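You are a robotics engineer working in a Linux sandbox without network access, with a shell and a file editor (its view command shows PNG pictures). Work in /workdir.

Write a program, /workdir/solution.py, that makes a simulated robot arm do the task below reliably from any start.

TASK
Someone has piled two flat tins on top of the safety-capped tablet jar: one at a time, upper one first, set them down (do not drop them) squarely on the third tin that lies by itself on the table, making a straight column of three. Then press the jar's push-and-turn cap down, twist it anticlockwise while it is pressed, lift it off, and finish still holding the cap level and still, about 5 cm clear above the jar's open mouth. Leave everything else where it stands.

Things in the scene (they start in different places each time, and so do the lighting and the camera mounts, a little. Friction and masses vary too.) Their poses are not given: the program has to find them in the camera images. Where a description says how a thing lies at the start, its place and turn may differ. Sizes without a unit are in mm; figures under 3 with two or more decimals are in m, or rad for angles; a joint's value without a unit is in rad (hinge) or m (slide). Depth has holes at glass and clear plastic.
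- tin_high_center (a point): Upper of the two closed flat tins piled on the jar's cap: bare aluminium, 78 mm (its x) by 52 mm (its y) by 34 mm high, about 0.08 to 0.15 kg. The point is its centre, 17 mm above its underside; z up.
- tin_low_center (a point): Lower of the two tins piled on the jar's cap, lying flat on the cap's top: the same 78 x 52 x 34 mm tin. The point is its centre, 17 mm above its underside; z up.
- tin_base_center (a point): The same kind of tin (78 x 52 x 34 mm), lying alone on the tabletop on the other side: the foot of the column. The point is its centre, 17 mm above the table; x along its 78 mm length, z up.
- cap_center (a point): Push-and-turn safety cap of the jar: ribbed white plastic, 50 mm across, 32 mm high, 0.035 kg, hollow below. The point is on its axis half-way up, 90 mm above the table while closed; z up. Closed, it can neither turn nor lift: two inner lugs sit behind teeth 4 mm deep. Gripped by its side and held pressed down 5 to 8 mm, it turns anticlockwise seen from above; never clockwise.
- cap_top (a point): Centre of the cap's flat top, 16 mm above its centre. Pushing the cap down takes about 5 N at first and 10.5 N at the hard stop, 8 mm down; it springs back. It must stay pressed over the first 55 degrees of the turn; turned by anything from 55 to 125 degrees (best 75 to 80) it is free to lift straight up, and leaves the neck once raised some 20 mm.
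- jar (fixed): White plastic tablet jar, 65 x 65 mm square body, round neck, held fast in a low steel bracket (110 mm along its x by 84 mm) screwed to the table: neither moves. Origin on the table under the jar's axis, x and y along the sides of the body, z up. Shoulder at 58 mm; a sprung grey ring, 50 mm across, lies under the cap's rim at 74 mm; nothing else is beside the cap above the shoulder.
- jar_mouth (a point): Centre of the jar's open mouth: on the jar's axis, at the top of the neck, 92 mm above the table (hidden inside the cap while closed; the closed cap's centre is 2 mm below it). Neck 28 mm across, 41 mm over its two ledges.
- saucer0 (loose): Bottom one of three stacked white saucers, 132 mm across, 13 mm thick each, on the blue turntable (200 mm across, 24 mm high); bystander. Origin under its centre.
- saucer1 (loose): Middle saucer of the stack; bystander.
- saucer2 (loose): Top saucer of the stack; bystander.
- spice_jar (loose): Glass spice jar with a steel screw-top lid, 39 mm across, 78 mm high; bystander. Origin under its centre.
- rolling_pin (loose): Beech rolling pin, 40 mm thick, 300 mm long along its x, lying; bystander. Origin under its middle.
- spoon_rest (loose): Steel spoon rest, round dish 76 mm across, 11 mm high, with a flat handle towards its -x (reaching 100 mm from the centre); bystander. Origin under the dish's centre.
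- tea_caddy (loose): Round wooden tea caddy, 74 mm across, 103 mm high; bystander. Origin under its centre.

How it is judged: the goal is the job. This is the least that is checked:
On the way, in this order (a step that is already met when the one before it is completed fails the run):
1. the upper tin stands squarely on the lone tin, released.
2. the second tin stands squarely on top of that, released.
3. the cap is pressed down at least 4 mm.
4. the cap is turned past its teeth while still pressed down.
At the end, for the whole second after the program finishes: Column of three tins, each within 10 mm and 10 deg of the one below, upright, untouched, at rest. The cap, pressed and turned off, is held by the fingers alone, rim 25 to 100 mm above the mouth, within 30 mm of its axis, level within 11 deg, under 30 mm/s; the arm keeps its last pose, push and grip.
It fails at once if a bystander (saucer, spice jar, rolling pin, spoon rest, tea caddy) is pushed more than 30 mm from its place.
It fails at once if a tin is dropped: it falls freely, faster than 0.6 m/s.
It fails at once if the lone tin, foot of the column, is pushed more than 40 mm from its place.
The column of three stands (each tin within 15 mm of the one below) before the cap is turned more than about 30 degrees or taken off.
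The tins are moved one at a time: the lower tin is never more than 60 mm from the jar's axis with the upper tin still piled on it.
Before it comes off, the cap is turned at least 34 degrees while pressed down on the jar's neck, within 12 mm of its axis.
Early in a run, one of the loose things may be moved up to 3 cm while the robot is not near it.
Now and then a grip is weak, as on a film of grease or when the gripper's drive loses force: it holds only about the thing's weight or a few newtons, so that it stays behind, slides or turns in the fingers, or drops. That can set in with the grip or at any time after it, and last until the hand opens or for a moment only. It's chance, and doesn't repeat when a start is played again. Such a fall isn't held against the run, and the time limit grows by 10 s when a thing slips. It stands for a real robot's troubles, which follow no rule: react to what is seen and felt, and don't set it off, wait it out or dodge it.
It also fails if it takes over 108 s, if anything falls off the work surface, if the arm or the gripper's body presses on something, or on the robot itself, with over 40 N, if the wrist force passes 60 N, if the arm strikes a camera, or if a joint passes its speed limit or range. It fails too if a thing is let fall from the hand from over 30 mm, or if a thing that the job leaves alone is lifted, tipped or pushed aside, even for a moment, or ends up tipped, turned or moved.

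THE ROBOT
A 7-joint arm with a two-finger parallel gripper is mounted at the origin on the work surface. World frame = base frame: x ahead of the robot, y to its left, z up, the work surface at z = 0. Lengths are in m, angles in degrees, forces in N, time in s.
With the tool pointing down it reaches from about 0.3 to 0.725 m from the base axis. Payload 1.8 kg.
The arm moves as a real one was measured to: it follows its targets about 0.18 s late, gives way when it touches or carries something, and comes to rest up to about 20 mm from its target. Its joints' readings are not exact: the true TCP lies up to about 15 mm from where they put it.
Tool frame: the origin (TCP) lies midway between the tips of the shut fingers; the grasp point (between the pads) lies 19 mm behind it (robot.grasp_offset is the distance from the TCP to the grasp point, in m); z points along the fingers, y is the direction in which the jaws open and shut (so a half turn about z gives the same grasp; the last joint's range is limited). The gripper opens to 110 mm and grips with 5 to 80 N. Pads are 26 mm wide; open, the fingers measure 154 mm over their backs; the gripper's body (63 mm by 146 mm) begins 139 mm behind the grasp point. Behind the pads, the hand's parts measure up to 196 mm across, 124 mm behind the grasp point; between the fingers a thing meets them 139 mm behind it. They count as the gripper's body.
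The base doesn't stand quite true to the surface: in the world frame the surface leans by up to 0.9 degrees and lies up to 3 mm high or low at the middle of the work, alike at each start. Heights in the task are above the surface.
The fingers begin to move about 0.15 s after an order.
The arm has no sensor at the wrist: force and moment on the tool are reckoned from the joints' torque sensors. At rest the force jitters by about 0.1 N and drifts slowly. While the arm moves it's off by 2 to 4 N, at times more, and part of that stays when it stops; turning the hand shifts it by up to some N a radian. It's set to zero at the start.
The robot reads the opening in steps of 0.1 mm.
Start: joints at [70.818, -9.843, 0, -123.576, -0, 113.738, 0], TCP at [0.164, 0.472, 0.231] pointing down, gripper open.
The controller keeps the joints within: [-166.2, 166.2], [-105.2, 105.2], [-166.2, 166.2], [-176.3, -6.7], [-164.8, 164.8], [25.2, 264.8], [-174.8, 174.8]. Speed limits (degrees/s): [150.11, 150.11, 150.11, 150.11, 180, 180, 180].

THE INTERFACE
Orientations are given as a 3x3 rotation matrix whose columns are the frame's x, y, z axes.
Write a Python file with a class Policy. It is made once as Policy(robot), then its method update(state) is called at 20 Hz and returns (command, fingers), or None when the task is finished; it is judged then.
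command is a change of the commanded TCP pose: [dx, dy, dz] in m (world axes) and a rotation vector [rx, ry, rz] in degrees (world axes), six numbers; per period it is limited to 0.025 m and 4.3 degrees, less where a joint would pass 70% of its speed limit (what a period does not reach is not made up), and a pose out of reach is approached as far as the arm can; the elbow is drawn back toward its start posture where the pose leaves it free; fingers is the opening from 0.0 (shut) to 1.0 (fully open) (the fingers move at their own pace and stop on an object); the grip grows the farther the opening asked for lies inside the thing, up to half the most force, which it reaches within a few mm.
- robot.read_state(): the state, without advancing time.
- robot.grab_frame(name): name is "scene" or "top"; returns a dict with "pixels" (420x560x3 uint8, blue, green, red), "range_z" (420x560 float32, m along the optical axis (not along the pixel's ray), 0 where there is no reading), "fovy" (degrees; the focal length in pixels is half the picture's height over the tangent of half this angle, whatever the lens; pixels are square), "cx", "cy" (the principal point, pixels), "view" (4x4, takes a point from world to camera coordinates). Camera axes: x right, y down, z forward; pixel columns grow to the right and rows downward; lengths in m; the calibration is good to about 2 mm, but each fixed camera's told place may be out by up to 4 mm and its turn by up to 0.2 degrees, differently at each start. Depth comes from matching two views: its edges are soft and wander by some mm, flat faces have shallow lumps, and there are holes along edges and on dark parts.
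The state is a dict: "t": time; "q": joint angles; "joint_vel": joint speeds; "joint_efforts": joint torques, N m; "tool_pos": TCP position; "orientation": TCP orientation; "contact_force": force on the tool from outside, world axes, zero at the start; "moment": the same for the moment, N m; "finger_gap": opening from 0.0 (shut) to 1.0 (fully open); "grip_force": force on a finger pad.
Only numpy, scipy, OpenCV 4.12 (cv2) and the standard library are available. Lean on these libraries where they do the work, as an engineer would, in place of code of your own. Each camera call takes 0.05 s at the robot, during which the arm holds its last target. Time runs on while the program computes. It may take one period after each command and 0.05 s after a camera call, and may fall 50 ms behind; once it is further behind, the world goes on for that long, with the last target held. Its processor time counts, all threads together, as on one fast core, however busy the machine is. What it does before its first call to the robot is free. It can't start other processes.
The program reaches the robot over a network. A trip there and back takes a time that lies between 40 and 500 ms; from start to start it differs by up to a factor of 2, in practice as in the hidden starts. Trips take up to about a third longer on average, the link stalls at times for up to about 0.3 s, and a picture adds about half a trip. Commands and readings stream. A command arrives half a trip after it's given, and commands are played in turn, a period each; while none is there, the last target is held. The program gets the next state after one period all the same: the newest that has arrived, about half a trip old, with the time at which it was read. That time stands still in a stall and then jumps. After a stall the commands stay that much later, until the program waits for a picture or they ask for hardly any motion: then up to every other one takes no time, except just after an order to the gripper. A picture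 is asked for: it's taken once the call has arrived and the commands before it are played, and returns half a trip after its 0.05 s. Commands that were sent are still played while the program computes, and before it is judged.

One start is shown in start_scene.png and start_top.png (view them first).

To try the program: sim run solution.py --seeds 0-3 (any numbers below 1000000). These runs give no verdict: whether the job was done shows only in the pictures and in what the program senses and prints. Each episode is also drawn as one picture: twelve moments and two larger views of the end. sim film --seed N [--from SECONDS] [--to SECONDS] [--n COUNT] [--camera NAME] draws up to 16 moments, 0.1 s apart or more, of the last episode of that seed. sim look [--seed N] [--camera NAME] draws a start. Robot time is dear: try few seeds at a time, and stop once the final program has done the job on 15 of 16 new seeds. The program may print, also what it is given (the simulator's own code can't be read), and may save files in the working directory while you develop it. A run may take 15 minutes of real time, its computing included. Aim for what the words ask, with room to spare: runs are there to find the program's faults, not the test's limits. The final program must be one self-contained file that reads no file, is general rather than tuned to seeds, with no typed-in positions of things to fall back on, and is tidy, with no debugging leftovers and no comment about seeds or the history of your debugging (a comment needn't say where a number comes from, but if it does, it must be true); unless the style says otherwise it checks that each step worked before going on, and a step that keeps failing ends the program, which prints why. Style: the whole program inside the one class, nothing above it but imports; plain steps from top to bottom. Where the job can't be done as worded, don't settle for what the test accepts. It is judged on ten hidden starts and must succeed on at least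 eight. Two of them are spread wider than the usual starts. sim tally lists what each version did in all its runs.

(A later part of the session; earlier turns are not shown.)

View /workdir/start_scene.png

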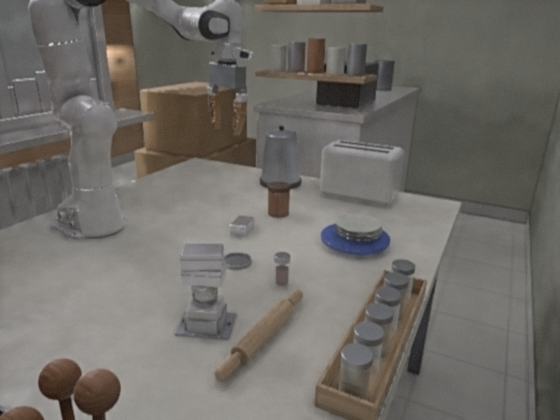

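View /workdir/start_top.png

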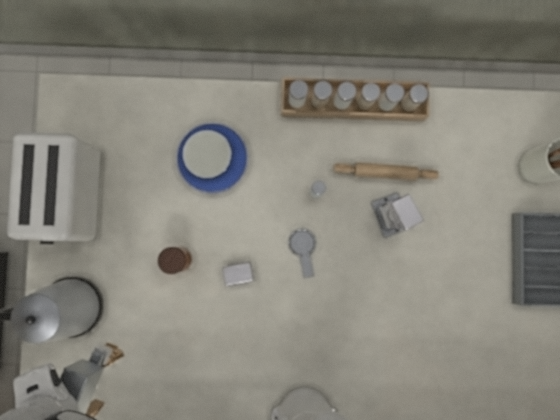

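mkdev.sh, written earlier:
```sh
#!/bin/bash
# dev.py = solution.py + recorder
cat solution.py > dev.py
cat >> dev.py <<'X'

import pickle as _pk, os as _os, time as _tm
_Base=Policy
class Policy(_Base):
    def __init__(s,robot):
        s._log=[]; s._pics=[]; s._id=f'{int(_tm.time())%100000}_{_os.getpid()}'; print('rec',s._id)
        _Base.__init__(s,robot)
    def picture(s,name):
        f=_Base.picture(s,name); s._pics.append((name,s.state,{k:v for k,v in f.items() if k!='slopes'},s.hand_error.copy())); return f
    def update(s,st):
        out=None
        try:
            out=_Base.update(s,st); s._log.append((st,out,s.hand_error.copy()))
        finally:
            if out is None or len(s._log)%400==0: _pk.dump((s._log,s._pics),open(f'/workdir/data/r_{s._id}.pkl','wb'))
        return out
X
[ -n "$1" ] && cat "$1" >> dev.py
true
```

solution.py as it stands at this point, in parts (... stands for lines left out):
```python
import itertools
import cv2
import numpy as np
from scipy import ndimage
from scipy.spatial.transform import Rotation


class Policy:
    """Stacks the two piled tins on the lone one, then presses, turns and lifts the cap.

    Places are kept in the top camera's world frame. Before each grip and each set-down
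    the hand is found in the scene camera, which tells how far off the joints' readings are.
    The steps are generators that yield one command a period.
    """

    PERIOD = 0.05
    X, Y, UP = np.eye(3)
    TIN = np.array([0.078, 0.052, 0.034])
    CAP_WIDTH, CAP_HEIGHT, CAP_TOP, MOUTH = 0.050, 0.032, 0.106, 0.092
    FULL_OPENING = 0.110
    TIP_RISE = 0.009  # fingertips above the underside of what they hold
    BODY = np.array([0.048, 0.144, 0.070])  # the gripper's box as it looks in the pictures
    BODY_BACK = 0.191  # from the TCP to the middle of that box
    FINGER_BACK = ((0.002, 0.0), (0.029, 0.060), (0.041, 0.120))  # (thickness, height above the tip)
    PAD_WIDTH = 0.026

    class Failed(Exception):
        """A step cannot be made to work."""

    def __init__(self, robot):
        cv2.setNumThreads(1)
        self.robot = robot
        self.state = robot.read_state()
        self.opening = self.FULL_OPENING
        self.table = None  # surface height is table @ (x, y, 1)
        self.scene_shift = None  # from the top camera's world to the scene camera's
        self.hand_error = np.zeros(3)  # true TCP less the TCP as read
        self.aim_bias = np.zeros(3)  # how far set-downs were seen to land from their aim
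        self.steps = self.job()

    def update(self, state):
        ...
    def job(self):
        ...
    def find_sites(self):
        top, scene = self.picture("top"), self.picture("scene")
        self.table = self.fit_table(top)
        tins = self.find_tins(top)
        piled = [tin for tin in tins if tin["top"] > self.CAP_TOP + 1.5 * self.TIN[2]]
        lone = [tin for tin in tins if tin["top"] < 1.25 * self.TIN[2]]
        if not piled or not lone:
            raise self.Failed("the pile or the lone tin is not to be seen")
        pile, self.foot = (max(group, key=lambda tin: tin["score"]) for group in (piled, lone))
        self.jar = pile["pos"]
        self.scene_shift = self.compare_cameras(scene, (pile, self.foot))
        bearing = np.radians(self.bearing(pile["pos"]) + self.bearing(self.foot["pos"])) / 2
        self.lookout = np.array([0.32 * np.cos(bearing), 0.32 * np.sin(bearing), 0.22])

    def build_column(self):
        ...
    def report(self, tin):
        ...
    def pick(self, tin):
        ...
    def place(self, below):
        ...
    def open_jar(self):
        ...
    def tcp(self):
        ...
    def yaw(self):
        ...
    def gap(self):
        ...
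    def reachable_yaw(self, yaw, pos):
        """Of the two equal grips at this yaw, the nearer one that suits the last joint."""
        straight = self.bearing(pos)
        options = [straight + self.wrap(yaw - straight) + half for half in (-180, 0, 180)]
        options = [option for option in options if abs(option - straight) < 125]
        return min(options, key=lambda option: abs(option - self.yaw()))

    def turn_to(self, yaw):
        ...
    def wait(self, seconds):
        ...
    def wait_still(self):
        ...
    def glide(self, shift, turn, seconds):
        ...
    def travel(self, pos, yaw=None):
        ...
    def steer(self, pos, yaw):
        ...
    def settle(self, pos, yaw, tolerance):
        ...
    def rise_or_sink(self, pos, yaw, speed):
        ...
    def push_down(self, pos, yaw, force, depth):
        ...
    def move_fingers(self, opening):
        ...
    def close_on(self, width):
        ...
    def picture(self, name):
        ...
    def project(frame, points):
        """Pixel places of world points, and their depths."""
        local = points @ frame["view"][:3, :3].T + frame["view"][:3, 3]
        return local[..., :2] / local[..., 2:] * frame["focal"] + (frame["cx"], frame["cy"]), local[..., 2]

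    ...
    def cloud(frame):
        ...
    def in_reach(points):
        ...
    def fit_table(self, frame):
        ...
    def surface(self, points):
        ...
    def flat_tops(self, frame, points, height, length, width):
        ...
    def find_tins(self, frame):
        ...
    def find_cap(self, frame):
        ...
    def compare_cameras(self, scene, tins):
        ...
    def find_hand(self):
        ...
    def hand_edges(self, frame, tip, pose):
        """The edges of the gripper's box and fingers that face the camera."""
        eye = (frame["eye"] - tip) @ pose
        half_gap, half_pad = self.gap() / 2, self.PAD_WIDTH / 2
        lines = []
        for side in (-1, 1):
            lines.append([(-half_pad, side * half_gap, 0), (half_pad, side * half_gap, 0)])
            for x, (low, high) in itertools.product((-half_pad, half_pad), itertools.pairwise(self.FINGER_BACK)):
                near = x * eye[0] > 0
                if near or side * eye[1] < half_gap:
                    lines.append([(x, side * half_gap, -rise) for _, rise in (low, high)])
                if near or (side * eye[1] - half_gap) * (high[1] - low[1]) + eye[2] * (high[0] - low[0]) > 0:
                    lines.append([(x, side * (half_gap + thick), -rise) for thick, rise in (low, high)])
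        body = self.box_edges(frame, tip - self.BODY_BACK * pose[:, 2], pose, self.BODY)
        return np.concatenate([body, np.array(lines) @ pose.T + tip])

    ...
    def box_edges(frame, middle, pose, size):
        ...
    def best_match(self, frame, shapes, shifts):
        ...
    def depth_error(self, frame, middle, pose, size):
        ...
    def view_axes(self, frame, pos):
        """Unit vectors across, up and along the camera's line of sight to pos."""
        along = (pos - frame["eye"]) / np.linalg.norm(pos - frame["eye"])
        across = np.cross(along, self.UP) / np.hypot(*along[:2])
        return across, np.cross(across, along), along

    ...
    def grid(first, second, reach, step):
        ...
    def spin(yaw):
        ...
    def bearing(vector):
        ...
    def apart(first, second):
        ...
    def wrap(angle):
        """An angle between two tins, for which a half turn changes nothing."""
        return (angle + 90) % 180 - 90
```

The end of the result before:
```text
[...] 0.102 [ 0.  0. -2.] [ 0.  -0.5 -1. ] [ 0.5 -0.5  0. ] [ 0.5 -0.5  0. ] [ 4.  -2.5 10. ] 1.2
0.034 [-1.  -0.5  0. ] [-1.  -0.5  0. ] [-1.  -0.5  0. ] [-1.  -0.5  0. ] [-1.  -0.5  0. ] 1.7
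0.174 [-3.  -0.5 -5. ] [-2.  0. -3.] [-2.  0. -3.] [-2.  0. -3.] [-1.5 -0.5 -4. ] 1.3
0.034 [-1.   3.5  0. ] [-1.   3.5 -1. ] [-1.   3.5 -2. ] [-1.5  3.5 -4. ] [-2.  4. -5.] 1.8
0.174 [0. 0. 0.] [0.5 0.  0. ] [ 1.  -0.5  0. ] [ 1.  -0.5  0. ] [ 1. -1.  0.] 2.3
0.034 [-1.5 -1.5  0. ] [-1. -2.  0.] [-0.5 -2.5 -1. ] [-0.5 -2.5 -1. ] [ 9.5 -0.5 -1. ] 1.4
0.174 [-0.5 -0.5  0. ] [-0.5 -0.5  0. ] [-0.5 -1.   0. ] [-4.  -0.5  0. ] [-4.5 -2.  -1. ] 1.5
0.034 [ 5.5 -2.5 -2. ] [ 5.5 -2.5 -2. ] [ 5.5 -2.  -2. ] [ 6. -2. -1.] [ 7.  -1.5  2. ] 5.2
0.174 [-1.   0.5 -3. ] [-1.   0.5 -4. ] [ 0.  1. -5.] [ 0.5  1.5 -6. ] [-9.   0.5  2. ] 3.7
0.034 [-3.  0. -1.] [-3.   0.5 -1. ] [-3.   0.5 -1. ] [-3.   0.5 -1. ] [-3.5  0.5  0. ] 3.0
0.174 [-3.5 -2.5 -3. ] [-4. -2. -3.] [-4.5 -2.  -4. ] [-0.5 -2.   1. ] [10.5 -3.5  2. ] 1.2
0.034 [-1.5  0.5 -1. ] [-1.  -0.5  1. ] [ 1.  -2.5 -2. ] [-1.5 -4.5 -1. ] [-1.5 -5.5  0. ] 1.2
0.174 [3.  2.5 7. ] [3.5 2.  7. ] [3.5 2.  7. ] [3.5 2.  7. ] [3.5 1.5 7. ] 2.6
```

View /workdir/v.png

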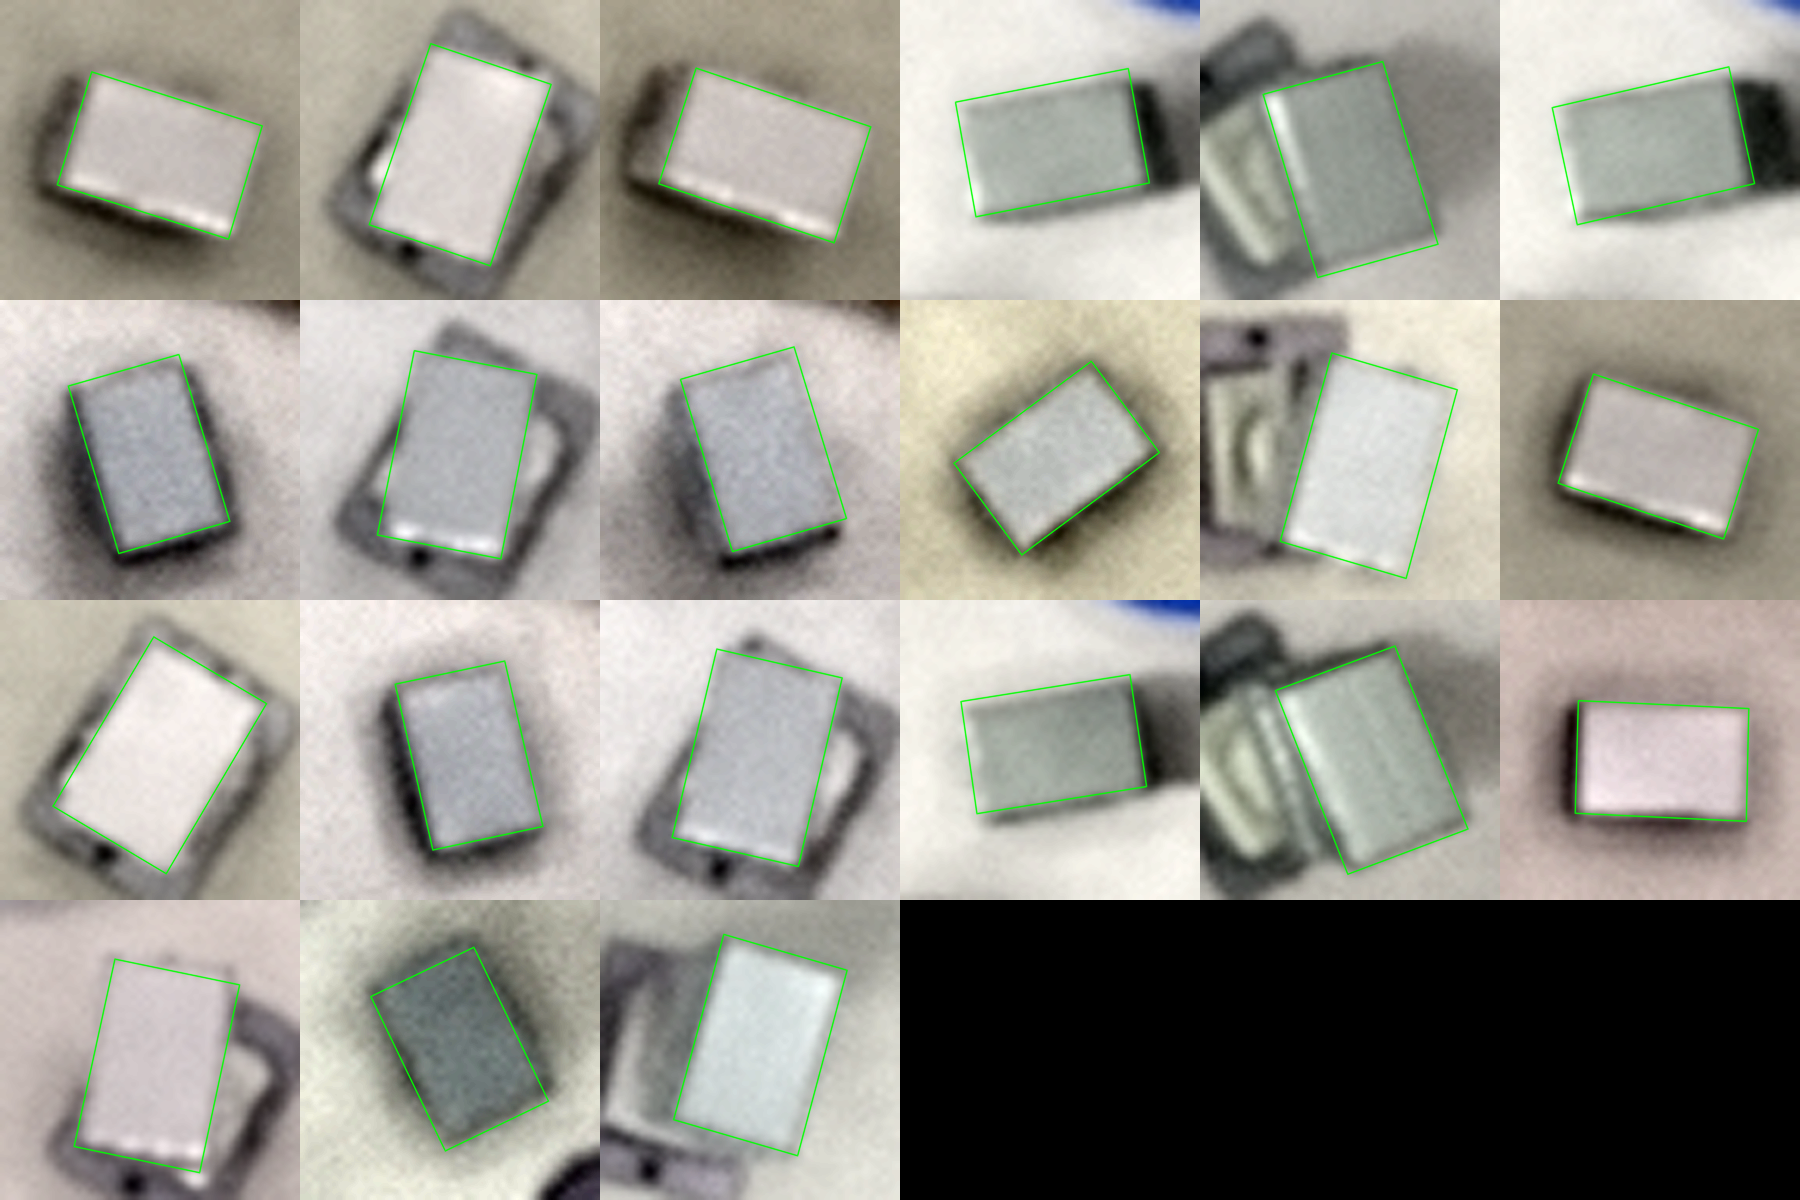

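```bash
cd /workdir; cp solution.py v1.py; cat > solution.py <<'E'
import itertools
from collections import deque
from types import SimpleNamespace

import cv2
import numpy as np
from scipy import ndimage
from scipy.optimize import least_squares
from scipy.spatial.transform import Rotation


class Policy:
    """Stacks the two piled tins on the lone one, then presses, turns and lifts the cap.

    Places are kept in the top camera's world frame. Before each grip and each set-down
    the hand is found in the scene camera, which tells how far off the joints' readings are.
    The steps are generators that yield one command a period. Metres, degrees, newtons.
    """

    PERIOD = 0.05
    X, Y, UP = np.eye(3)

    # The things
    TIN = np.array([0.078, 0.052, 0.034])
    CAP_WIDTH, CAP_HEIGHT, CAP_TOP, MOUTH = 0.050, 0.032, 0.106, 0.092

    # The hand, as it looks in the pictures
    FULL_OPENING, PAD_WIDTH = 0.110, 0.026
    BODY, BODY_BACK = np.array([0.048, 0.144, 0.070]), 0.191  # its box, and from the TCP to the box's middle
    FINGER = ((0.002, 0.0), (0.029, 0.060), (0.041, 0.120))  # (thickness, height above the tip)
    TIP_RISE = 0.009  # fingertips above the underside of what they hold

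    # The arm: modified Denavit-Hartenberg rows (a, d, alpha), and a model of how it gives way
    LINKS = ((0, 0.333, 0), (0, 0, -90), (0, 0.316, 90), (0.0825, 0, 90), (-0.0825, 0.384, -90), (0, 0, 90), (0.088, 0, 90))
    FLANGE = 0.107
    JOINT_STIFFNESS = np.diag([40, 30, 50, 25, 35, 25, 10])
    FLANGE_STIFFNESS = np.diag([400, 400, 400, 15, 15, 15])
    FRICTION = np.array([0.2, 0.75, 0.2, 0.85, 0.4, 0.65, 0.35])  # N m
    UNCARRIED_WEIGHT = np.array([0, 4.3, 0, 2.1, 0, 0, 0])  # at the flange, as each joint feels it

    class Failed(Exception):
        """A step cannot be made to work."""

    def __init__(self, robot):
        cv2.setNumThreads(1)
        self.robot = robot
        self.state = robot.read_state()
        self.hand_error = np.zeros(3)  # true TCP less the TCP as read
        self.goal, self.goal_yaw, self.opening = self.tcp(), self.yaw(), self.FULL_OPENING
        self.sent_pos = self.state["tool_pos"] + 0.003 * self.UP  # the arm hangs a little below its target
        self.sent_turn = self.pointing_down(self.goal_yaw)
        self.recent_goals = deque(maxlen=13)
        self.lead, self.trim = np.zeros(6), np.zeros(6)
        self.table = None  # the surface's height is table @ (x, y, 1)
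        self.scene_shift = None  # from the top camera's world to the scene camera's
        self.jar = self.lookout = None
        self.column = []  # the tins seen to stand squarely, foot first
        self.landing_error = np.zeros(3)  # how far set-downs are seen to land from their aim
        self.steps = self.job()

    def update(self, state):
        self.state = state
        try:
            command = next(self.steps)
        except StopIteration:
            return None
        except self.Failed as reason:
            self.say(f"stopped: {reason}")
            return None
        return command, self.opening / self.FULL_OPENING

    def say(self, text):
        print(f"{self.state['t']:5.1f} s  {text}")

    # ------------------------------------------------------------------ the job

    def job(self):
        self.find_sites()
        view = yield from self.build_column()
        yield from self.open_jar(view)
        self.say("done: the column stands and the cap is held above the jar")

    def find_sites(self):
        """Finds the table, the pile and the lone tin, and ties the two cameras together."""
        for _ in range(3):
            top = self.picture("top")
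            self.table = self.fit_table(top)
            tins = self.find_tins(top)
            piled = [tin for tin in tins if tin.on_jar]
            lone = [tin for tin in tins if tin.level == 1 and not tin.on_jar]
            if piled and lone:
                break
        else:
            raise self.Failed("the pile or the lone tin is not to be seen")
        pile, foot = (max(group, key=lambda tin: tin.score) for group in (piled, lone))
        self.jar, self.column = pile.pos, [foot]
        self.scene_shift = self.compare_cameras(self.picture("scene"), (pile, foot))
        between = self.spin((self.bearing(pile.pos) + self.bearing(foot.pos)) / 2)
        self.lookout = between @ (0.31, 0, 0.23)  # drawn in, so that the top camera sees both sites

    def build_column(self):
        """Looks, does what the column needs next, and looks again. Returns the last view."""
        set_down_cleanly = False
        for _ in range(8):
            view = yield from self.look_from_above()
            tins = self.find_tins(view)
            top = self.column_top(tins)
            if top is None:
                self.say("no tin lies flat on top of the column")
                continue
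            if top.level > len(self.column):
                miss, twist = (top.pos - self.aim()) * (1, 1, 0), self.wrap(top.yaw - self.column[-1].yaw)
                self.say(f"tin {top.level} of the column is {np.linalg.norm(miss) * 1e3:.1f} mm and {twist:.1f} deg off {(miss*1e3).round(1)}")
                if set_down_cleanly:
                    self.landing_error += 0.6 * np.clip(miss, -0.008, 0.008)
                if self.apart(top.pos, self.column[-1].pos) > 0.006 or abs(twist) > 6:
                    set_down_cleanly = yield from self.straighten(top)
                    continue
            self.column[top.level - 1 :] = [top]
            if len(self.column) == 3:
                return view
            fallen = [tin for tin in tins if tin is not top and tin.level == 1 and not tin.on_jar]
            piled = [tin for tin in tins if tin.on_jar and tin.level == 3 - len(self.column)]
            if not piled and not fallen:
                self.say("the next tin is not to be seen")
                continue
            set_down_cleanly = yield from self.move_tin((piled + fallen)[0])
        raise self.Failed("the column could not be built")

    def column_top(self, tins):
        near = [tin for tin in tins if not tin.on_jar and self.apart(tin.pos, self.column[0].pos) < 0.045]
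        return max(near, key=lambda tin: tin.level, default=None)

    def aim(self):
        """Where the middle of the column's next tin belongs."""
        middle = np.mean([tin.pos for tin in self.column], axis=0)
        return np.r_[middle[:2], self.column[-1].pos[2] + self.TIN[2]]

    def move_tin(self, tin):
        """Carries a tin to the column. True if it was set down with no sign of a slip."""
        if not (yield from self.take_hold(tin.pos - self.TIN[2] / 2 * self.UP, tin.yaw, self.TIN[1])):
            return False
        yield from self.rise(max(self.goal[2] + 0.035, self.surface(self.jar) + self.CAP_TOP + 0.04))
        if len(self.column) == 1:  # the lone tin may have been shifted meanwhile
            self.column = [self.column_top(self.find_tins(self.picture("top"))) or self.column[0]]
        if self.holding(self.TIN[1]):
            spot, yaw = self.set_down_pose()
            yield from self.glide(np.r_[spot[:2], self.goal[2]], yaw)
        if self.holding(self.TIN[1]):
            yield from self.glide(spot + 0.03 * self.UP)
            yield from self.find_hand()
            return (yield from self.set_down(spot))
        self.say("the tin slipped out of the fingers")
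        return False

    def straighten(self, tin):
        """Lifts the column's top tin a little and sets it down again."""
        underside = tin.pos - self.TIN[2] / 2 * self.UP - self.landing_error
        if not (yield from self.take_hold(underside, tin.yaw, self.TIN[1])):
            return False
        yield from self.rise(self.goal[2] + 0.015)
        spot, yaw = self.set_down_pose()
        yield from self.glide(spot + 0.015 * self.UP, yaw)
        return (yield from self.set_down(spot))

    def set_down_pose(self):
        spot = self.aim() + (self.TIP_RISE - self.TIN[2] / 2) * self.UP - self.landing_error
        return spot, self.reachable_yaw(self.column[-1].yaw, spot)

    def set_down(self, spot):
        """Lowers the held tin until the column bears it, and lets go. True if it sat as gripped."""
        yield from self.glide(spot + 0.008 * self.UP, speed=0.08)
        yield from self.settle(0.0012)
        if not self.holding(self.TIN[1]):
            self.say("the tin slipped out of the fingers")
            return False
        felt = yield from self.push_down(2.5, spot[2] - 0.007)
        early = self.tcp()[2] - spot[2]
        self.say(f"touch {felt} {((self.tcp()-spot)*1e3).round(1)}")
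        if early > 0.006:  # it has slid or turned in the fingers: a light grip lets it bed down flat
            self.say("the tin has shifted in the fingers")
            yield from self.move_fingers(self.gap() + 0.0015)
            yield from self.glide(spot + 0.003 * self.UP, speed=0.02)
        yield from self.let_go(self.TIN[1])
        return felt and early <= 0.006

    def open_jar(self, view):
        turned = False
        for attempt in range(5):
            if attempt:
                view = yield from self.look_from_above()
            cap = self.find_cap(view)
            if cap is None:
                self.say("the cap is not to be seen")
                continue
            if not (yield from self.take_hold(cap, self.bearing(cap) - 40, self.CAP_WIDTH)):
                continue
            if not turned:
                self.jar = cap
            seat = self.tcp()
            free = turned and (yield from self.lift_cap(seat))
            if not free and self.holding(self.CAP_WIDTH) and (yield from self.press_cap(seat)):
                # Any cap short of 55 degrees ends inside the 55 to 125 degree window after 68 more.
                yield from self.turn_cap(68 if turned else 80)
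                turned = True
                free = yield from self.lift_cap(seat)
            if free and (yield from self.present_cap(seat[2] - cap[2])):
                return
            yield from self.glide(seat, speed=0.08)
            yield from self.let_go(self.CAP_WIDTH)
        raise self.Failed("the cap could not be taken off and held")

    def press_cap(self, seat):
        self.goal = seat.copy()
        felt = yield from self.push_down(11.5, seat[2] - 0.012, speed=0.018)
        yield from self.wait(0.4, touching=True)
        sunk = seat[2] - self.tcp()[2]
        self.say(f"cap pressed {sunk * 1e3:.1f} mm" if felt else "the fingers slid down the cap")
        return felt and sunk > 0.005

    def turn_cap(self, angle):
        start = self.yaw()
        yield from self.glide(self.goal, self.goal_yaw + angle, touching=True)
        yield from self.wait(0.6, touching=True)
        self.say(f"hand turned {self.yaw() - start:.0f} deg")

    def lift_cap(self, seat):
        """Eases the cap up. True if it came along, False if it is locked or stayed behind."""
        self.goal[:2] = self.tcp()[:2]
        yield from self.glide(np.r_[self.goal[:2], seat[2] + 0.022], speed=0.06, touching=True)
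        for _ in range(30):
            if self.tcp()[2] > seat[2] + 0.010:
                return True
            yield self.drive(touching=True)
        self.say("the cap is still locked")
        return False

    def present_cap(self, tip_rise):
        """Holds the cap 5 cm above the jar's mouth. True if it stays in a firm grip."""
        end = np.r_[self.jar[:2], self.surface(self.jar) + self.MOUTH + 0.05 + tip_rise]
        yield from self.glide(np.r_[self.goal[:2], end[2]], speed=0.08)
        if self.apart(self.goal, end) > 0.01:
            yield from self.glide(end)
        yield from self.settle(0.002)
        yield from self.wait(0.6)
        self.picture("scene")
        if self.holding(self.CAP_WIDTH) and self.firm():
            return True
        self.say("the cap is not held firmly")
        return False

    # ------------------------------------------------------------------ gripping

    def take_hold(self, underside, yaw, width):
        """Comes down over a thing and grips it across its width. True if the grip is sound."""
        grip = underside + self.TIP_RISE * self.UP
        self.opening = min(width + 0.036, self.FULL_OPENING)
        above = grip + 0.05 * self.UP
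        yield from self.glide(np.r_[grip[:2], max(above[2], self.goal[2] - 0.07)], self.reachable_yaw(yaw, grip))
        yield from self.glide(above)
        yield from self.find_hand()
        yield from self.glide(grip + 0.04 * self.UP)
        yield from self.glide(grip, speed=0.08)
        yield from self.settle(0.0015)
        self.say(f"at grip {((self.tcp()-grip)*1e3).round(1)}")
        for _ in range(2):
            yield from self.move_fingers(width - 0.015)
            if self.holding(width) and self.firm():
                return True
            self.say(f"poor grip: {self.gap() * 1e3:.0f} mm, {self.state['grip_force']:.0f} N")
            yield from self.let_go(width)
        return False

    def holding(self, width):
        return abs(self.gap() - width) < 0.008

    def firm(self):
        return self.state["grip_force"] > 25

    def let_go(self, width):
        self.goal[2] = self.tcp()[2]
        yield from self.move_fingers(min(width + 0.028, self.FULL_OPENING))

    def move_fingers(self, opening):
        """Moves the fingers gently, and waits until they have stopped."""
        count = int(abs(opening - self.opening) / 0.005) + 1
        for self.opening in np.linspace(self.opening, opening, count + 1)[1:]:
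            yield self.drive(touching=True)
        earliest = self.state["t"] + 0.55
        yield from self.wait(0.55, touching=True)
        for _ in range(12):
            before = self.state
            yield self.drive(touching=True)
            if self.state["t"] > max(earliest, before["t"]) and abs(self.state["finger_gap"] - before["finger_gap"]) < 0.003:
                return

    # ------------------------------------------------------------------ moving

    def tcp(self):
        return self.state["tool_pos"] + self.hand_error

    def yaw(self):
        return self.bearing(self.state["orientation"][:, 0])

    def gap(self):
        return self.state["finger_gap"] * self.FULL_OPENING

    def reachable_yaw(self, yaw, pos):
        """Of the two equal grips at this yaw, the nearer one that suits the last joint."""
        straight = self.bearing(pos)
        options = [straight + self.wrap(yaw - straight) + half for half in (-180, 0, 180)]
        options = [option for option in options if abs(option - straight) < 125]
        return min(options, key=lambda option: abs(option - self.goal_yaw))

    def look_from_above(self):
        yield from self.rise(max(self.goal[2], self.lookout[2] - 0.04))
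        yield from self.glide(self.lookout, self.bearing(self.lookout) + self.goal_yaw - self.bearing(self.goal))
        yield from self.wait(0.1)
        return self.picture("top")

    def rise(self, height):
        yield from self.glide(np.r_[self.goal[:2], height], speed=0.18)

    def glide(self, pos, yaw=None, speed=0.32, touching=False):
        """Moves the goal smoothly along a straight line."""
        start, start_yaw = self.goal, self.goal_yaw
        turn = 0.0 if yaw is None else yaw - start_yaw
        wrist_turn = turn - (self.bearing(pos) - self.bearing(start))
        distance = np.linalg.norm(pos - start)
        seconds = max(distance / speed + min(0.35, 25 * distance), abs(turn) / 50, abs(wrist_turn) / 55)
        count = int(seconds / self.PERIOD) + 1
        for share in (1 - np.cos(np.linspace(0, np.pi, count + 1)[1:])) / 2:
            self.goal, self.goal_yaw = start + share * (pos - start), start_yaw + share * turn
            yield self.drive(touching)

    def wait(self, seconds, touching=False):
        for _ in range(round(seconds / self.PERIOD)):
            yield self.drive(touching)

    def settle(self, tolerance):
        for _ in range(40):
            error = np.abs(self.pose_error())
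            if error[:2].max() < tolerance and error[2] < 2 * tolerance and error[3:].max() < 1.0:
                return
            yield self.drive()

    def push_down(self, force, floor, speed=0.015):
        """Sinks slowly until this force is felt (True) or the hand is down at the floor (False)."""
        rest = self.state["contact_force"][2]
        while self.tcp()[2] > floor and self.goal[2] > floor - 0.035:
            self.goal = self.goal - speed * self.PERIOD * self.UP
            yield self.drive(touching=True)
            if self.state["contact_force"][2] - rest > force and self.tcp()[2] - self.goal[2] > 0.55 * speed + 0.002:
                return True
        return False

    def pose_error(self):
        turn = self.pointing_down(self.goal_yaw) * Rotation.from_matrix(self.state["orientation"]).inv()
        return np.r_[self.goal - self.tcp(), turn.as_rotvec(degrees=True)]

    def drive(self, touching=False):
        """One period's command: the goal, led by as much as friction and weight hold the arm back."""
        error = self.pose_error()
        at_tool, at_flange = self.jacobians()
        in_degrees = np.repeat([1, np.degrees(1)], 3)
        joint_rates = np.linalg.pinv(at_tool) / in_degrees
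        torque = self.FRICTION * np.clip(np.degrees(joint_rates @ error) / 0.15, -1, 1) + self.UNCARRIED_WEIGHT * at_flange[2]
        stiffness = self.JOINT_STIFFNESS + at_flange.T @ self.FLANGE_STIFFNESS @ at_flange
        self.lead += 0.4 * (at_tool @ np.linalg.solve(stiffness, torque) * in_degrees - self.lead)

        # What the model misses is trimmed away, but only where the arm has had time to arrive.
        target = self.goal - self.hand_error
        self.recent_goals.append(np.r_[target, self.goal_yaw / 1000])
        moved = np.ptp(self.recent_goals, axis=0) > 0.0015
        if not touching and not moved[[0, 1, 3]].any() and len(self.recent_goals) == self.recent_goals.maxlen:
            self.trim += 1.0 * self.PERIOD * error * (1, 1, not moved[2], 1, 1, 1)

        offset = self.lead + self.trim
        turn = Rotation.from_rotvec(offset[3:], degrees=True) * self.pointing_down(self.goal_yaw) * self.sent_turn.inv()
        command = np.r_[target + offset[:3] - self.sent_pos, turn.as_rotvec(degrees=True)]
        joint_step = np.degrees(np.abs(joint_rates @ command)).max()
        command /= max(1, np.linalg.norm(command[:3]) / 0.024, np.linalg.norm(command[3:]) / 4.2, joint_step / 4.6)
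        self.sent_pos = self.sent_pos + command[:3]
        self.sent_turn = Rotation.from_rotvec(command[3:], degrees=True) * self.sent_turn
        return command

    def jacobians(self):
        """Twist of the TCP and of the flange per radian of each joint."""
        place, turn, places, axes = np.zeros(3), np.eye(3), [], []
        for (a, d, alpha), angle in zip(self.LINKS, self.state["q"]):
            place = place + a * turn[:, 0]
            turn = turn @ Rotation.from_euler("XZ", [alpha, angle], degrees=True).as_matrix()
            place = place + d * turn[:, 2]
            places.append(place)
            axes.append(turn[:, 2])
        points = self.state["tool_pos"], place + self.FLANGE * turn[:, 2]
        return [np.c_[np.cross(axes, point - places), axes].T for point in points]

    # ------------------------------------------------------------------ seeing from above

    def picture(self, name):
        frame = SimpleNamespace(**self.robot.grab_frame(name))
        self.state = self.robot.read_state()
        frame.focal = frame.range_z.shape[0] / 2 / np.tan(np.radians(frame.fovy / 2))
        frame.eye = np.linalg.inv(frame.view)[:3, 3]
        smooth = cv2.GaussianBlur(frame.pixels.astype(np.float32), (0, 0), 0.6)
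        frame.grey = cv2.cvtColor(smooth, cv2.COLOR_BGR2GRAY)
        frame.slopes = [cv2.Sobel(smooth, -1, *order, scale=1 / 8) for order in ((1, 0), (0, 1))]
        return frame

    def work_points(self, frame):
        """The world point of each pixel, and which of them are readings within the arm's reach."""
        depth = cv2.medianBlur(frame.range_z, 3)
        rows, columns = np.indices(depth.shape)
        rays = np.dstack([columns - frame.cx, rows - frame.cy, np.full(depth.shape, frame.focal)])
        points = (rays * (depth / frame.focal)[..., None]) @ frame.view[:3, :3] + frame.eye
        radius = np.hypot(points[..., 0], points[..., 1])
        return points, (depth > 0) & (radius > 0.22) & (radius < 0.8) & (points[..., 0] > 0.1)

    def fit_table(self, frame):
        points, usable = self.work_points(frame)
        points = points[usable][::7]
        terms = np.c_[points[:, :2], np.ones(len(points))]
        plane = np.zeros(3)
        for band in (0.025, 0.012, 0.007):
            flat = np.abs(points[:, 2] - terms @ plane) < band
            plane = np.linalg.lstsq(terms[flat], points[flat, 2], rcond=None)[0]
        return plane

    def surface(self, points):
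        return points[..., :2] @ self.table[:2] + self.table[2]

    def flat_tops(self, frame, heights, length, width):
        """Yields (index of the height, middle) for each colourless patch of about this size."""
        points, usable = self.work_points(frame)
        above = points[..., 2] - self.surface(points)
        white = frame.pixels[usable & (above < 0.01)].mean(0)
        for index, height in enumerate(heights):
            labels, _ = ndimage.label(ndimage.binary_opening(usable & (np.abs(above - height) < 0.013), np.ones((4, 4))))
            for label, window in enumerate(ndimage.find_objects(labels), 1):
                patch = labels[window] == label
                middle, sides, _ = cv2.minAreaRect(points[window][patch][:, :2].astype(np.float32))
                tint = np.median(frame.pixels[window][patch], axis=0) / white
                if np.ptp(tint) < 0.12 * tint.max() and abs(max(sides) - length) < 0.022 and abs(min(sides) - width) < 0.018:
                    yield index, np.r_[middle, self.surface(np.array(middle)) + height]

    def find_tins(self, frame):
        """Every tin that lies flat and uncovered: on the table, on the column or on the cap."""
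        places = ((False, 1), (False, 2), (False, 3), (True, 1), (True, 2))
        heights = [on_jar * self.CAP_TOP + level * self.TIN[2] for on_jar, level in places]
        tins = []
        for index, lid in self.flat_tops(frame, heights, *self.TIN[:2]):
            yaw = 0.0
            for turns, reach, step in ((np.arange(-90, 90, 6), 0.0105, 0.0015), (np.arange(-5, 6), 0.002, 0.0005)):
                shifts = self.grid(self.X, self.Y, reach, step)
                scores = np.array([self.lid_score(frame, lid, yaw + turn, shifts) for turn in turns])
                turn, shift = np.unravel_index(scores.argmax(), scores.shape)
                lid, yaw = lid + shifts[shift], yaw + turns[turn]
            on_jar, level = places[index]
            tins.append(SimpleNamespace(pos=lid - self.TIN[2] / 2 * self.UP, yaw=yaw, on_jar=on_jar, level=level, score=scores.max()))
        return tins

    def lid_score(self, frame, lid, yaw, shifts):
        """A tin's lid shows as an even face ringed by the two edges of its bevel."""
        corners = np.array([[-1, -1, 0], [1, -1, 0], [1, 1, 0], [-1, 1, 0], [-1, -1, 0]])
        turn = self.spin(yaw)
        edges = np.concatenate([self.outline(corners * (self.TIN + grow) / 2 @ turn.T + lid) for grow in (-0.005, 0.001)])
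        face = self.grid(self.X, self.Y, 1, 1 / 3) * (self.TIN - 0.012) / 2 @ turn.T + lid
        shades = cv2.remap(frame.grey, self.project(frame, face + shifts[:, None])[0], None, cv2.INTER_LINEAR)
        unevenness = np.abs(shades - np.median(shades, axis=1, keepdims=True)).mean(1)
        return self.edge_score(frame, edges, shifts) - 0.15 * unevenness

    def find_cap(self, frame):
        """The middle of the cap's rim, on the jar or upright on the table; None if it is not seen."""
        found = self.flat_tops(frame, (self.CAP_TOP, self.CAP_HEIGHT), self.CAP_WIDTH, self.CAP_WIDTH)
        tops = [top for on_table, top in found if on_table or self.apart(top, self.jar) < 0.035]
        if not tops:
            return None
        angles = np.linspace(0, 2 * np.pi, 13)
        ring = np.c_[np.cos(angles), np.sin(angles), 0 * angles] * self.CAP_WIDTH / 2
        shifts = self.grid(self.X, self.Y, 0.008, 0.0005)
        best = self.edge_score(frame, self.outline(tops[0] + ring), shifts).argmax()
        return tops[0] + shifts[best] - self.CAP_HEIGHT * self.UP

    # ------------------------------------------------------------------ seeing from the side

    def compare_cameras(self, scene, tins):
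        """How far the scene camera puts these tins and the table from where the top camera does."""
        rise = (self.fit_table(scene) - self.table) @ np.r_[(tins[0].pos + tins[1].pos)[:2] / 2, 1]
        directions, amounts, spreads = [self.UP], [rise], [0.0015]
        for tin in tins:
            turn = self.spin(tin.yaw)
            across, upward, along = self.view_axes(scene, tin.pos)
            shifts = self.grid(across, upward, 0.015, 0.00075)
            shift = shifts[self.edge_score(scene, self.box_edges(scene, tin.pos, turn, self.TIN), shifts).argmax()]
            farther = self.depth_error(scene, tin.pos + shift, turn, self.TIN)
            if farther is not None:
                directions += [across, upward, along]
                amounts += [shift @ across, shift @ upward, farther]
                spreads += [0.0015, 0.0015, 0.0025]
        if len(amounts) == 1:
            raise self.Failed("the scene camera sees neither the pile nor the lone tin")
        fit = least_squares(lambda shift: (directions @ shift - amounts) / spreads, np.zeros(3), loss="soft_l1")
        self.say(f"cameras {(fit.x*1e3).round(1)} {(fit.fun*spreads*1e3).round(1)}")
        return fit.x

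    def find_hand(self):
        """Measures hand_error, by laying the hand's outline over the scene camera's picture."""
        for _ in range(3):
            yield from self.wait(0.4)
            scene = self.picture("scene")
            pose, tip = self.state["orientation"], self.state["tool_pos"] + self.scene_shift
            across, upward, along = self.view_axes(scene, tip)
            for rolls, reach, step in (((0,), 0.021, 0.0015), (np.linspace(-2, 2, 9), 0.005, 0.0005)):
                poses = [Rotation.from_rotvec(along * roll, degrees=True).as_matrix() @ pose for roll in rolls]
                shifts = self.grid(across, upward, reach, step)
                scores = np.array([self.edge_score(scene, self.hand_edges(scene, tip, each), shifts) for each in poses])
                roll, shift = np.unravel_index(scores.argmax(), scores.shape)
                pose, tip = poses[roll], tip + shifts[shift]
                farther = self.depth_error(scene, tip - self.BODY_BACK * pose[:, 2], pose, self.BODY)
                tip = tip + along * (farther or 0)
            error = tip - self.scene_shift - self.state["tool_pos"]
            self.say(f"hand {(error*1e3).round(1)} {rolls[roll]} {scores.max():.2f} {self.state['joint_vel'].round(1)}")
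            if farther is not None and np.linalg.norm(error) < 0.024:
                self.goal, self.hand_error = self.goal + error - self.hand_error, error
                return
        raise self.Failed("the hand is not to be found in the scene camera")

    def hand_edges(self, frame, tip, pose):
        """The edges of the gripper's box and fingers that face the camera."""
        eye = (frame.eye - tip) @ pose
        half_gap, half_pad = self.gap() / 2, self.PAD_WIDTH / 2
        lines = []
        for side in (-1, 1):
            lines.append([(-half_pad, side * half_gap, 0), (half_pad, side * half_gap, 0)])
            for x, low, high in ((x, *pair) for x in (-half_pad, half_pad) for pair in zip(self.FINGER, self.FINGER[1:])):
                near = x * eye[0] > 0
                if near or side * eye[1] < half_gap:
                    lines.append([(x, side * half_gap, -rise) for _, rise in (low, high)])
                if near or (side * eye[1] - half_gap) * (high[1] - low[1]) + eye[2] * (high[0] - low[0]) > 0:
                    lines.append([(x, side * (half_gap + thickness), -rise) for thickness, rise in (low, high)])
        body = self.box_edges(frame, tip - self.BODY_BACK * pose[:, 2], pose, self.BODY)
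        return np.concatenate([body, np.array(lines) @ pose.T + tip])

    def depth_error(self, frame, middle, pose, size):
        """How much farther from the camera a box's faces are read than expected; None if hidden."""
        along = self.view_axes(frame, middle)[2]
        errors, weights = [], []
        for axis, facing in enumerate(along @ pose):
            face = np.roll(self.grid(self.Y, self.UP, 0.6, 0.1) - np.sign(facing) * self.X, axis, axis=1)
            points = (face * size / 2) @ pose.T + middle
            pixels, expected = self.project(frame, points)
            depth = ndimage.map_coordinates(frame.range_z, pixels.T[::-1], order=0)
            error = (depth / expected - 1) * np.linalg.norm(points - frame.eye, axis=1)
            error = error[np.abs(error) < 0.035]
            if len(error) > len(points) / 3 and abs(facing) > 0.3:
                errors.append(np.median(error))
                weights.append(len(error) * abs(facing) ** 3 / size[axis])
        return np.average(errors, weights=weights) if errors else None

    # ------------------------------------------------------------------ outlines and geometry

    def edge_score(self, frame, edges, shifts):
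        """For each shift of these edges (pairs of world points), the contrast across them."""
        ends = self.project(frame, edges + shifts[:, None, None])[0]
        run = ends[:, :, 1] - ends[:, :, 0]
        spots = ends[:, :, :1] + run[:, :, None] * np.linspace(0.1, 0.9, 10, dtype=np.float32)[:, None]
        spots = spots.reshape(len(shifts), -1, 2)
        halves = (len(shifts), len(edges), 2, -1, 3)
        dx, dy = (cv2.remap(slope, spots, None, cv2.INTER_LINEAR).reshape(halves).mean(3) for slope in frame.slopes)
        length = np.linalg.norm(run, axis=-1) + 1e-6
        contrast = np.linalg.norm(dx * run[..., 1, None, None] - dy * run[..., 0, None, None], axis=-1) / length[..., None]
        return np.average(np.sqrt(contrast + 1).mean(-1), axis=1, weights=length)

    @staticmethod
    def box_edges(frame, middle, pose, size):
        """The edges of a box that face the camera."""
        eye = (frame.eye - middle) @ pose / (size / 2)
        edges = []
        for axis, a, b in itertools.product(range(3), (-1, 1), (-1, 1)):
            if a * eye[axis - 2] > 1 or b * eye[axis - 1] > 1:
                edges.append(np.roll([[-1, a, b], [1, a, b]], axis, axis=1))
        return (np.array(edges) * size / 2) @ pose.T + middle

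    @staticmethod
    def outline(points):
        return np.stack([points[:-1], points[1:]], axis=1)

    @staticmethod
    def project(frame, points):
        """Pixel places of world points, and their depths."""
        local = points @ frame.view[:3, :3].T + frame.view[:3, 3]
        pixels = local[..., :2] / local[..., 2:] * frame.focal + (frame.cx, frame.cy)
        return pixels.astype(np.float32), local[..., 2]

    def view_axes(self, frame, pos):
        """Unit vectors across, up and along the camera's line of sight to pos."""
        along = (pos - frame.eye) / np.linalg.norm(pos - frame.eye)
        across = np.cross(along, self.UP) / np.hypot(*along[:2])
        return across, np.cross(across, along), along

    @staticmethod
    def grid(first, second, reach, step):
        ticks = np.arange(-reach, reach + step / 2, step)
        return (ticks[:, None, None] * first + ticks[:, None] * second).reshape(-1, 3)

    @staticmethod
    def pointing_down(yaw):
        return Rotation.from_euler("xz", [180, yaw], degrees=True)

    @staticmethod
    def spin(yaw):
        return Rotation.from_euler("z", yaw, degrees=True).as_matrix()

    @staticmethod
    def bearing(vector):
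        return np.degrees(np.arctan2(vector[1], vector[0]))

    @staticmethod
    def apart(first, second):
        return np.linalg.norm((first - second)[:2])

    @staticmethod
    def wrap(angle):
        """An angle between two tins, for which a half turn changes nothing."""
        return (angle + 90) % 180 - 90
E
sed -i "s/{k:v for k,v in f.items() if k!='slopes'}/{k:v for k,v in vars(f).items() if k in('pixels','range_z','fovy','cx','cy','view')}/; s/s._log.append((st,out,s.hand_error.copy()))/s._log.append((st,out,s.hand_error.copy(),s.goal.copy(),s.goal_yaw,s.trim.copy(),s.lead.copy()))/" mkdev.sh
cat > off.py <<'E'
import pickle,glob,time,numpy as np,solution
class Rb:
    def __init__(s,st,fr): s.st,s.fr=st,fr
    def read_state(s): return s.st
    def grab_frame(s,n): return s.fr[n][0]
if __name__=='__main__':
  for p in sorted(glob.glob('data/p_*')):
    P=solution.Policy(Rb(*pickle.load(open(p,'rb')))); t=time.time(); P.find_sites(); print(time.time()-t,[(x.pos.round(4),x.yaw,x.level,round(x.score,2)) for x in P.find_tins(P.picture('top'))])
    t=time.time(); list(P.find_hand()); print(time.time()-t)
E
python3 off.py
```

```text
  0.0 s  cameras [-3.1  3.  -5.7] [-0.1  0.1  2.   0.   0.1 -1.7 -0. ]
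0.3300328254699707 [(array([0.5291, 0.1572, 0.0148]), np.float64(-52.0), 1, np.float32(3.32)), (array([ 0.3994, -0.25  ,  0.1593]), np.float64(-15.0), 2, np.float32(2.84))]
  0.0 s  hand [-6.2  0.2 -1.8] -0.5 3.46 [ 0.   0.1 -0.1 -0.1 -0.  -0.1 -0. ]
0.12559962272644043
  0.0 s  cameras [-0.5 -4.7 11.4] [-0.  -0.6 -2.2  0.2  0.6  2.  -1.2]
0.3189423084259033 [(array([ 0.563 , -0.1751,  0.0114]), np.float64(72.0), 1, np.float32(4.72)), (array([0.5041, 0.0787, 0.15  ]), np.float64(-31.0), 2, np.float32(4.49))]
  0.0 s  hand [-2.  -1.5 -7.7] 1.0 3.04 [-0.2 -0.1 -0.2 -0.   0.1  0.3  0. ]
0.11381649971008301
  0.0 s  cameras [-6.7  1.7 -2.8] [-0.8 -0.6  3.5  0.2  0.6 -1.  -0.6]
0.3327901363372803 [(array([ 0.5866, -0.128 ,  0.0175]), np.float64(12.0), 1, np.float32(2.91)), (array([0.5224, 0.1524, 0.1555]), np.float64(-12.0), 2, np.float32(3.06))]
  0.0 s  hand [ 2.  -7.3  2.6] 1.5 3.19 [ 0.1  0.1  0.1 -0.1  0.1  0.   0. ]
0.12257242202758789
  0.0 s  cameras [ 0.6 -4.1 -2.2] [-1.1 -1.1  1.1  2.9  2.   0.1 -2.6]
0.31467247009277344 [(array([0.5643, 0.3035, 0.0106]), np.float64(-82.0), 1, np.float32(2.98)), (array([ 0.435 , -0.2892,  0.1536]), np.float64(21.0), 2, np.float32(2.94))]
  0.0 s  hand [-15.    5.6   3.4] 2.0 3.74 [-0.2  0.   0.2  0.1  0.1  0.1  0.1]
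0.1268925666809082
  0.0 s  cameras [ 5.7 -4.2  5.7] [ 0.2  0.1 -2.2  1.  -0.1  1.3 -1.9]
0.305311918258667 [(array([ 0.6126, -0.2069,  0.0157]), np.float64(-92.0), 1, np.float32(3.99)), (array([0.5385, 0.1698, 0.153 ]), np.float64(-10.0), 2, np.float32(3.28))]
  0.0 s  hand [-13.8  -4.6  -2.9] 1.5 3.09 [-0.1 -0.1 -0.1  0.   0.1 -0.  -0. ]
0.12376070022583008
  0.0 s  cameras [ 5.2 -4.2  5.5] [ 0.1  1.4 -1.8 -5.5 -2.5  1.2  2.5]
0.32248616218566895 [(array([0.5661, 0.1099, 0.0086]), np.float64(28.0), 1, np.float32(2.11)), (array([ 0.5136, -0.1869,  0.1508]), np.float64(-17.0), 2, np.float32(3.17))]
  0.0 s  hand [-13.4   2.2  -1.5] 1.0 3.44 [-0.1 -0.1  0.  -0.   0.1 -0.2 -0.1]
0.12762665748596191
```

```bash
cd /workdir; sed -i 's/self.trim += 1.0 \* self.PERIOD \* error \* (1, 1, not moved\[2\], 1, 1, 1)/limit = np.array([0.008, 0.008, 0 if moved[2] else 0.004, 2, 2, 2])\n            self.trim += self.PERIOD * np.clip(error, -limit, limit)/' solution.py; ./mkdev.sh; sim run dev.py --seeds 3-5
```

```text
seed 3: ran (52.44 s, 1.49 s of it while the program computed)
  peaks (forces smoothed over 0.04 s; joint_speed as a share of its limit): {'wrist_N': 22.21, 'joint_speed': 0.48}
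  printed:
    rec 25319_9724
      0.7 s  cameras [-2.5  2.6 -5.7] [ 0.2 -0.5  1.7 -1.7  0.5 -2.   4.2]
      5.4 s  hand [0.1 5.4 2.3] 0.0 4.13 [-9.7 -0.1  9.4  0.1  1.8  0.2  0. ]
      7.2 s  at grip [-0.4  0.9  1.8]
     12.5 s  hand [-7.9  0.1 -2.3] 1.0 4.06 [ 5.1  0.1 -4.6  2.3  0.   0.1  0. ]
     15.8 s  touch True [ 0.8 -1.2  0.2]
     20.0 s  tin 2 of the column is 5.3 mm and 0.0 deg off [ 4.6 -2.6  0. ]
     22.8 s  hand [ 1.3  6.3 -1. ] -1.0 3.96 [-7.5 -0.   7.2  0.1 -0.1 -0.1 -0.7]
     24.9 s  at grip [-1.3  1.4  0.1]
     29.6 s  hand [-5.5  1.9  0.3] -0.5 3.99 [ 4.5  0.  -4.1 -0.1 -0.1  0.1  0.2]
     33.3 s  touch True [ 0.4 -0.5  5.3]
     37.2 s  tin 3 of the column is 2.2 mm and -3.0 deg off [-1.6 -1.5 -0. ]
     39.7 s  hand [1.5 5.4 2. ] -0.5 4.14 [-4.6  0.1  4.2 -0.   0.   0.4 -0. ]
     41.9 s  at grip [-1.2  0.8  1.6]
     45.2 s  cap pressed 8.3 mm
     47.5 s  hand turned 79 deg
     51.0 s  done: the column stands and the cap is held above the jar
seed 4: ran (56.56 s, 1.57 s of it while the program computed)
  peaks (forces smoothed over 0.04 s; joint_speed as a share of its limit): {'wrist_N': 24.82, 'joint_speed': 0.44}
  printed:
    rec 25318_9726
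      0.9 s  cameras [ 5.2 -3.3  5.5] [ 0.2  0.1 -2.1 -1.5  0.   1.7  0.7]
      6.0 s  hand [-10.1  -1.   -2.3] 1.0 3.56 [-0.  -0.   0.2  0.9 -0.  -2.5  0.1]
      7.7 s  at grip [-0.5 -0.9  2.4]
     13.2 s  hand [-8.1  5.7 -5.7] 0.0 3.89 [-1.5 -0.3  1.5 -0.  -0.2  0.  -0.1]
     17.4 s  touch True [ 1.5 -0.1 -2.3]
     21.7 s  tin 2 of the column is 4.2 mm and 3.0 deg off [ 0.3 -4.2  0. ]
     24.1 s  hand [-10.5  -3.7  -3.2] 1.5 3.69 [ 1.2  0.1 -1.   0.4 -0.1 -0.9 -0. ]
     26.3 s  at grip [-1.3 -0.9  0.8]
     30.9 s  hand [-6.3  4.8 -4.2] 0.0 3.92 [-2.3  0.   2.2 -0.1 -0.   0.3 -0.1]
     34.5 s  touch True [0.2 0.4 7.1]
     34.5 s  the tin has shifted in the fingers
     40.1 s  tin 3 of the column is 2.3 mm and 0.0 deg off [-1.4  1.8 -0. ]
     42.9 s  hand [-10.1  -2.3  -0.5] 0.5 3.90 [ 0.7 -0.  -0.8  0.1 -0.1  0.  -0.2]
     45.1 s  at grip [-1.4 -1.   0. ]
     49.0 s  cap pressed 8.4 mm
     51.2 s  hand turned 79 deg
     55.1 s  done: the column stands and the cap is held above the jar
seed 5: ran (117.95 s, 3.08 s of it while the program computed)
  peaks (forces smoothed over 0.04 s; joint_speed as a share of its limit): {'wrist_N': 9.87, 'joint_speed': 0.43}
  printed:
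    rec 25318_9725
      1.0 s  cameras [-0.9 -4.5  5.1] [-0.4 -2.8 -0.5 -1.8  1.7  1.3  2.1]
      5.8 s  hand [ 1.   7.5 -6.8] 0.0 6.22 [-5.7 -0.1  5.5  0.4  0.1 -1.   0. ]
      7.3 s  at grip [-1.3  0.8  3. ]
     12.4 s  hand [-5.9  0.7  5.1] 2.0 4.78 [ 1.8  0.2 -1.6  2.   0.2  0.   0. ]
     15.9 s  touch True [ 0.1 -0.8 11.5]
     15.9 s  the tin has shifted in the fingers
     21.0 s  tin 2 of the column is 10.9 mm and 3.0 deg off [ 5.6  9.3 -0. ]
     23.9 s  hand [ -4.2  -0.4 -12.9] 1.0 4.60 [ 0.5 -0.3 -0.6  0.2 -0.3 -0.1  0. ]
     26.2 s  at grip [ 0.8  0.8 -2.9]
     31.9 s  touch True [ 0.4 -0.9 -2.1]
     36.1 s  tin 2 of the column is 9.0 mm and 1.0 deg off [-8.3  3.4  0. ]
     39.0 s  hand [ -5.6   3.5 -14.1] 1.0 4.58 [ 0.   0.1 -0.4  0.1  0.  -0.  -0.5]
     41.8 s  at grip [-0.6  0.3  2.8]
     46.1 s  touch True [ 0.9 -0.6  1.2]
     50.1 s  tin 2 of the column is 7.7 mm and 1.0 deg off [ 6.4  4.2 -0. ]
     53.1 s  hand [ -5.8   1.7 -12.3] 1.5 4.44 [ 0.  -0.  -0.2  0.  -0.   0.1 -0.4]
     55.5 s  at grip [-1.3  0.3  0.8]
     59.6 s  touch True [-0.3 -0.3  1.6]
     63.7 s  tin 2 of the column is 7.0 mm and 0.0 deg off [-6.8 -1.4  0. ]
     66.6 s  hand [ -5.5   2.1 -19.6] 1.5 4.89 [ 0.  -0.1 -0.2  1.1  0.   0.1 -0.3]
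     68.4 s  at grip [-1.5  0.2  1. ]
     72.7 s  touch True [ 1.3 -0.   2.1]
     76.8 s  tin 2 of the column is 7.3 mm and 2.0 deg off [6.2 3.8 0. ]
     79.7 s  hand [ -5.3   2.9 -13.8] 1.0 4.35 [ 0.5 -0.1 -0.3  0.5 -0.1 -0.  -0.2]
     81.7 s  at grip [-1.4 -0.   0.8]
     85.1 s  touch True [ 1.  -0.6  8.7]
     85.1 s  the tin has shifted in the fingers
     90.2 s  tin 2 of the column is 5.2 mm and -1.0 deg off [-5.1 -1.2  0. ]
     92.5 s  hand [ 2.   7.2 -5.5] -0.5 6.15 [-1.6  0.1  1.6  0.2 -0.1 -0.6  0.2]
     94.6 s  at grip [-1.1  0.3 -0. ]
     99.0 s  hand [ -4.1   2.6 -20. ] 0.5 4.87 [ 2.   0.1 -1.9 -0.1  0.1  0.2 -0.1]
    103.1 s  touch False [ 0.4 -1.1 -7.3]
    107.1 s  tin 3 of the column is 5.6 mm and 2.0 deg off [ 5.   2.5 -0. ]
    109.9 s  hand [ -4.5   2.4 -11.5] 1.0 4.10 [ 0.2  0.2 -0.3  0.2  0.  -0.1  0. ]
    111.5 s  at grip [-1.4  0.1  2.7]
    115.4 s  touch True [-0.5 -0.8  0.4]
    116.4 s  stopped: the column could not be built
seed 3 drawn, picture: /workdir/pics/film_14_3.png
seed 4 drawn, picture: /workdir/pics/film_14_4.png
seed 5 drawn, picture: /workdir/pics/film_14_5.png
3 run
```

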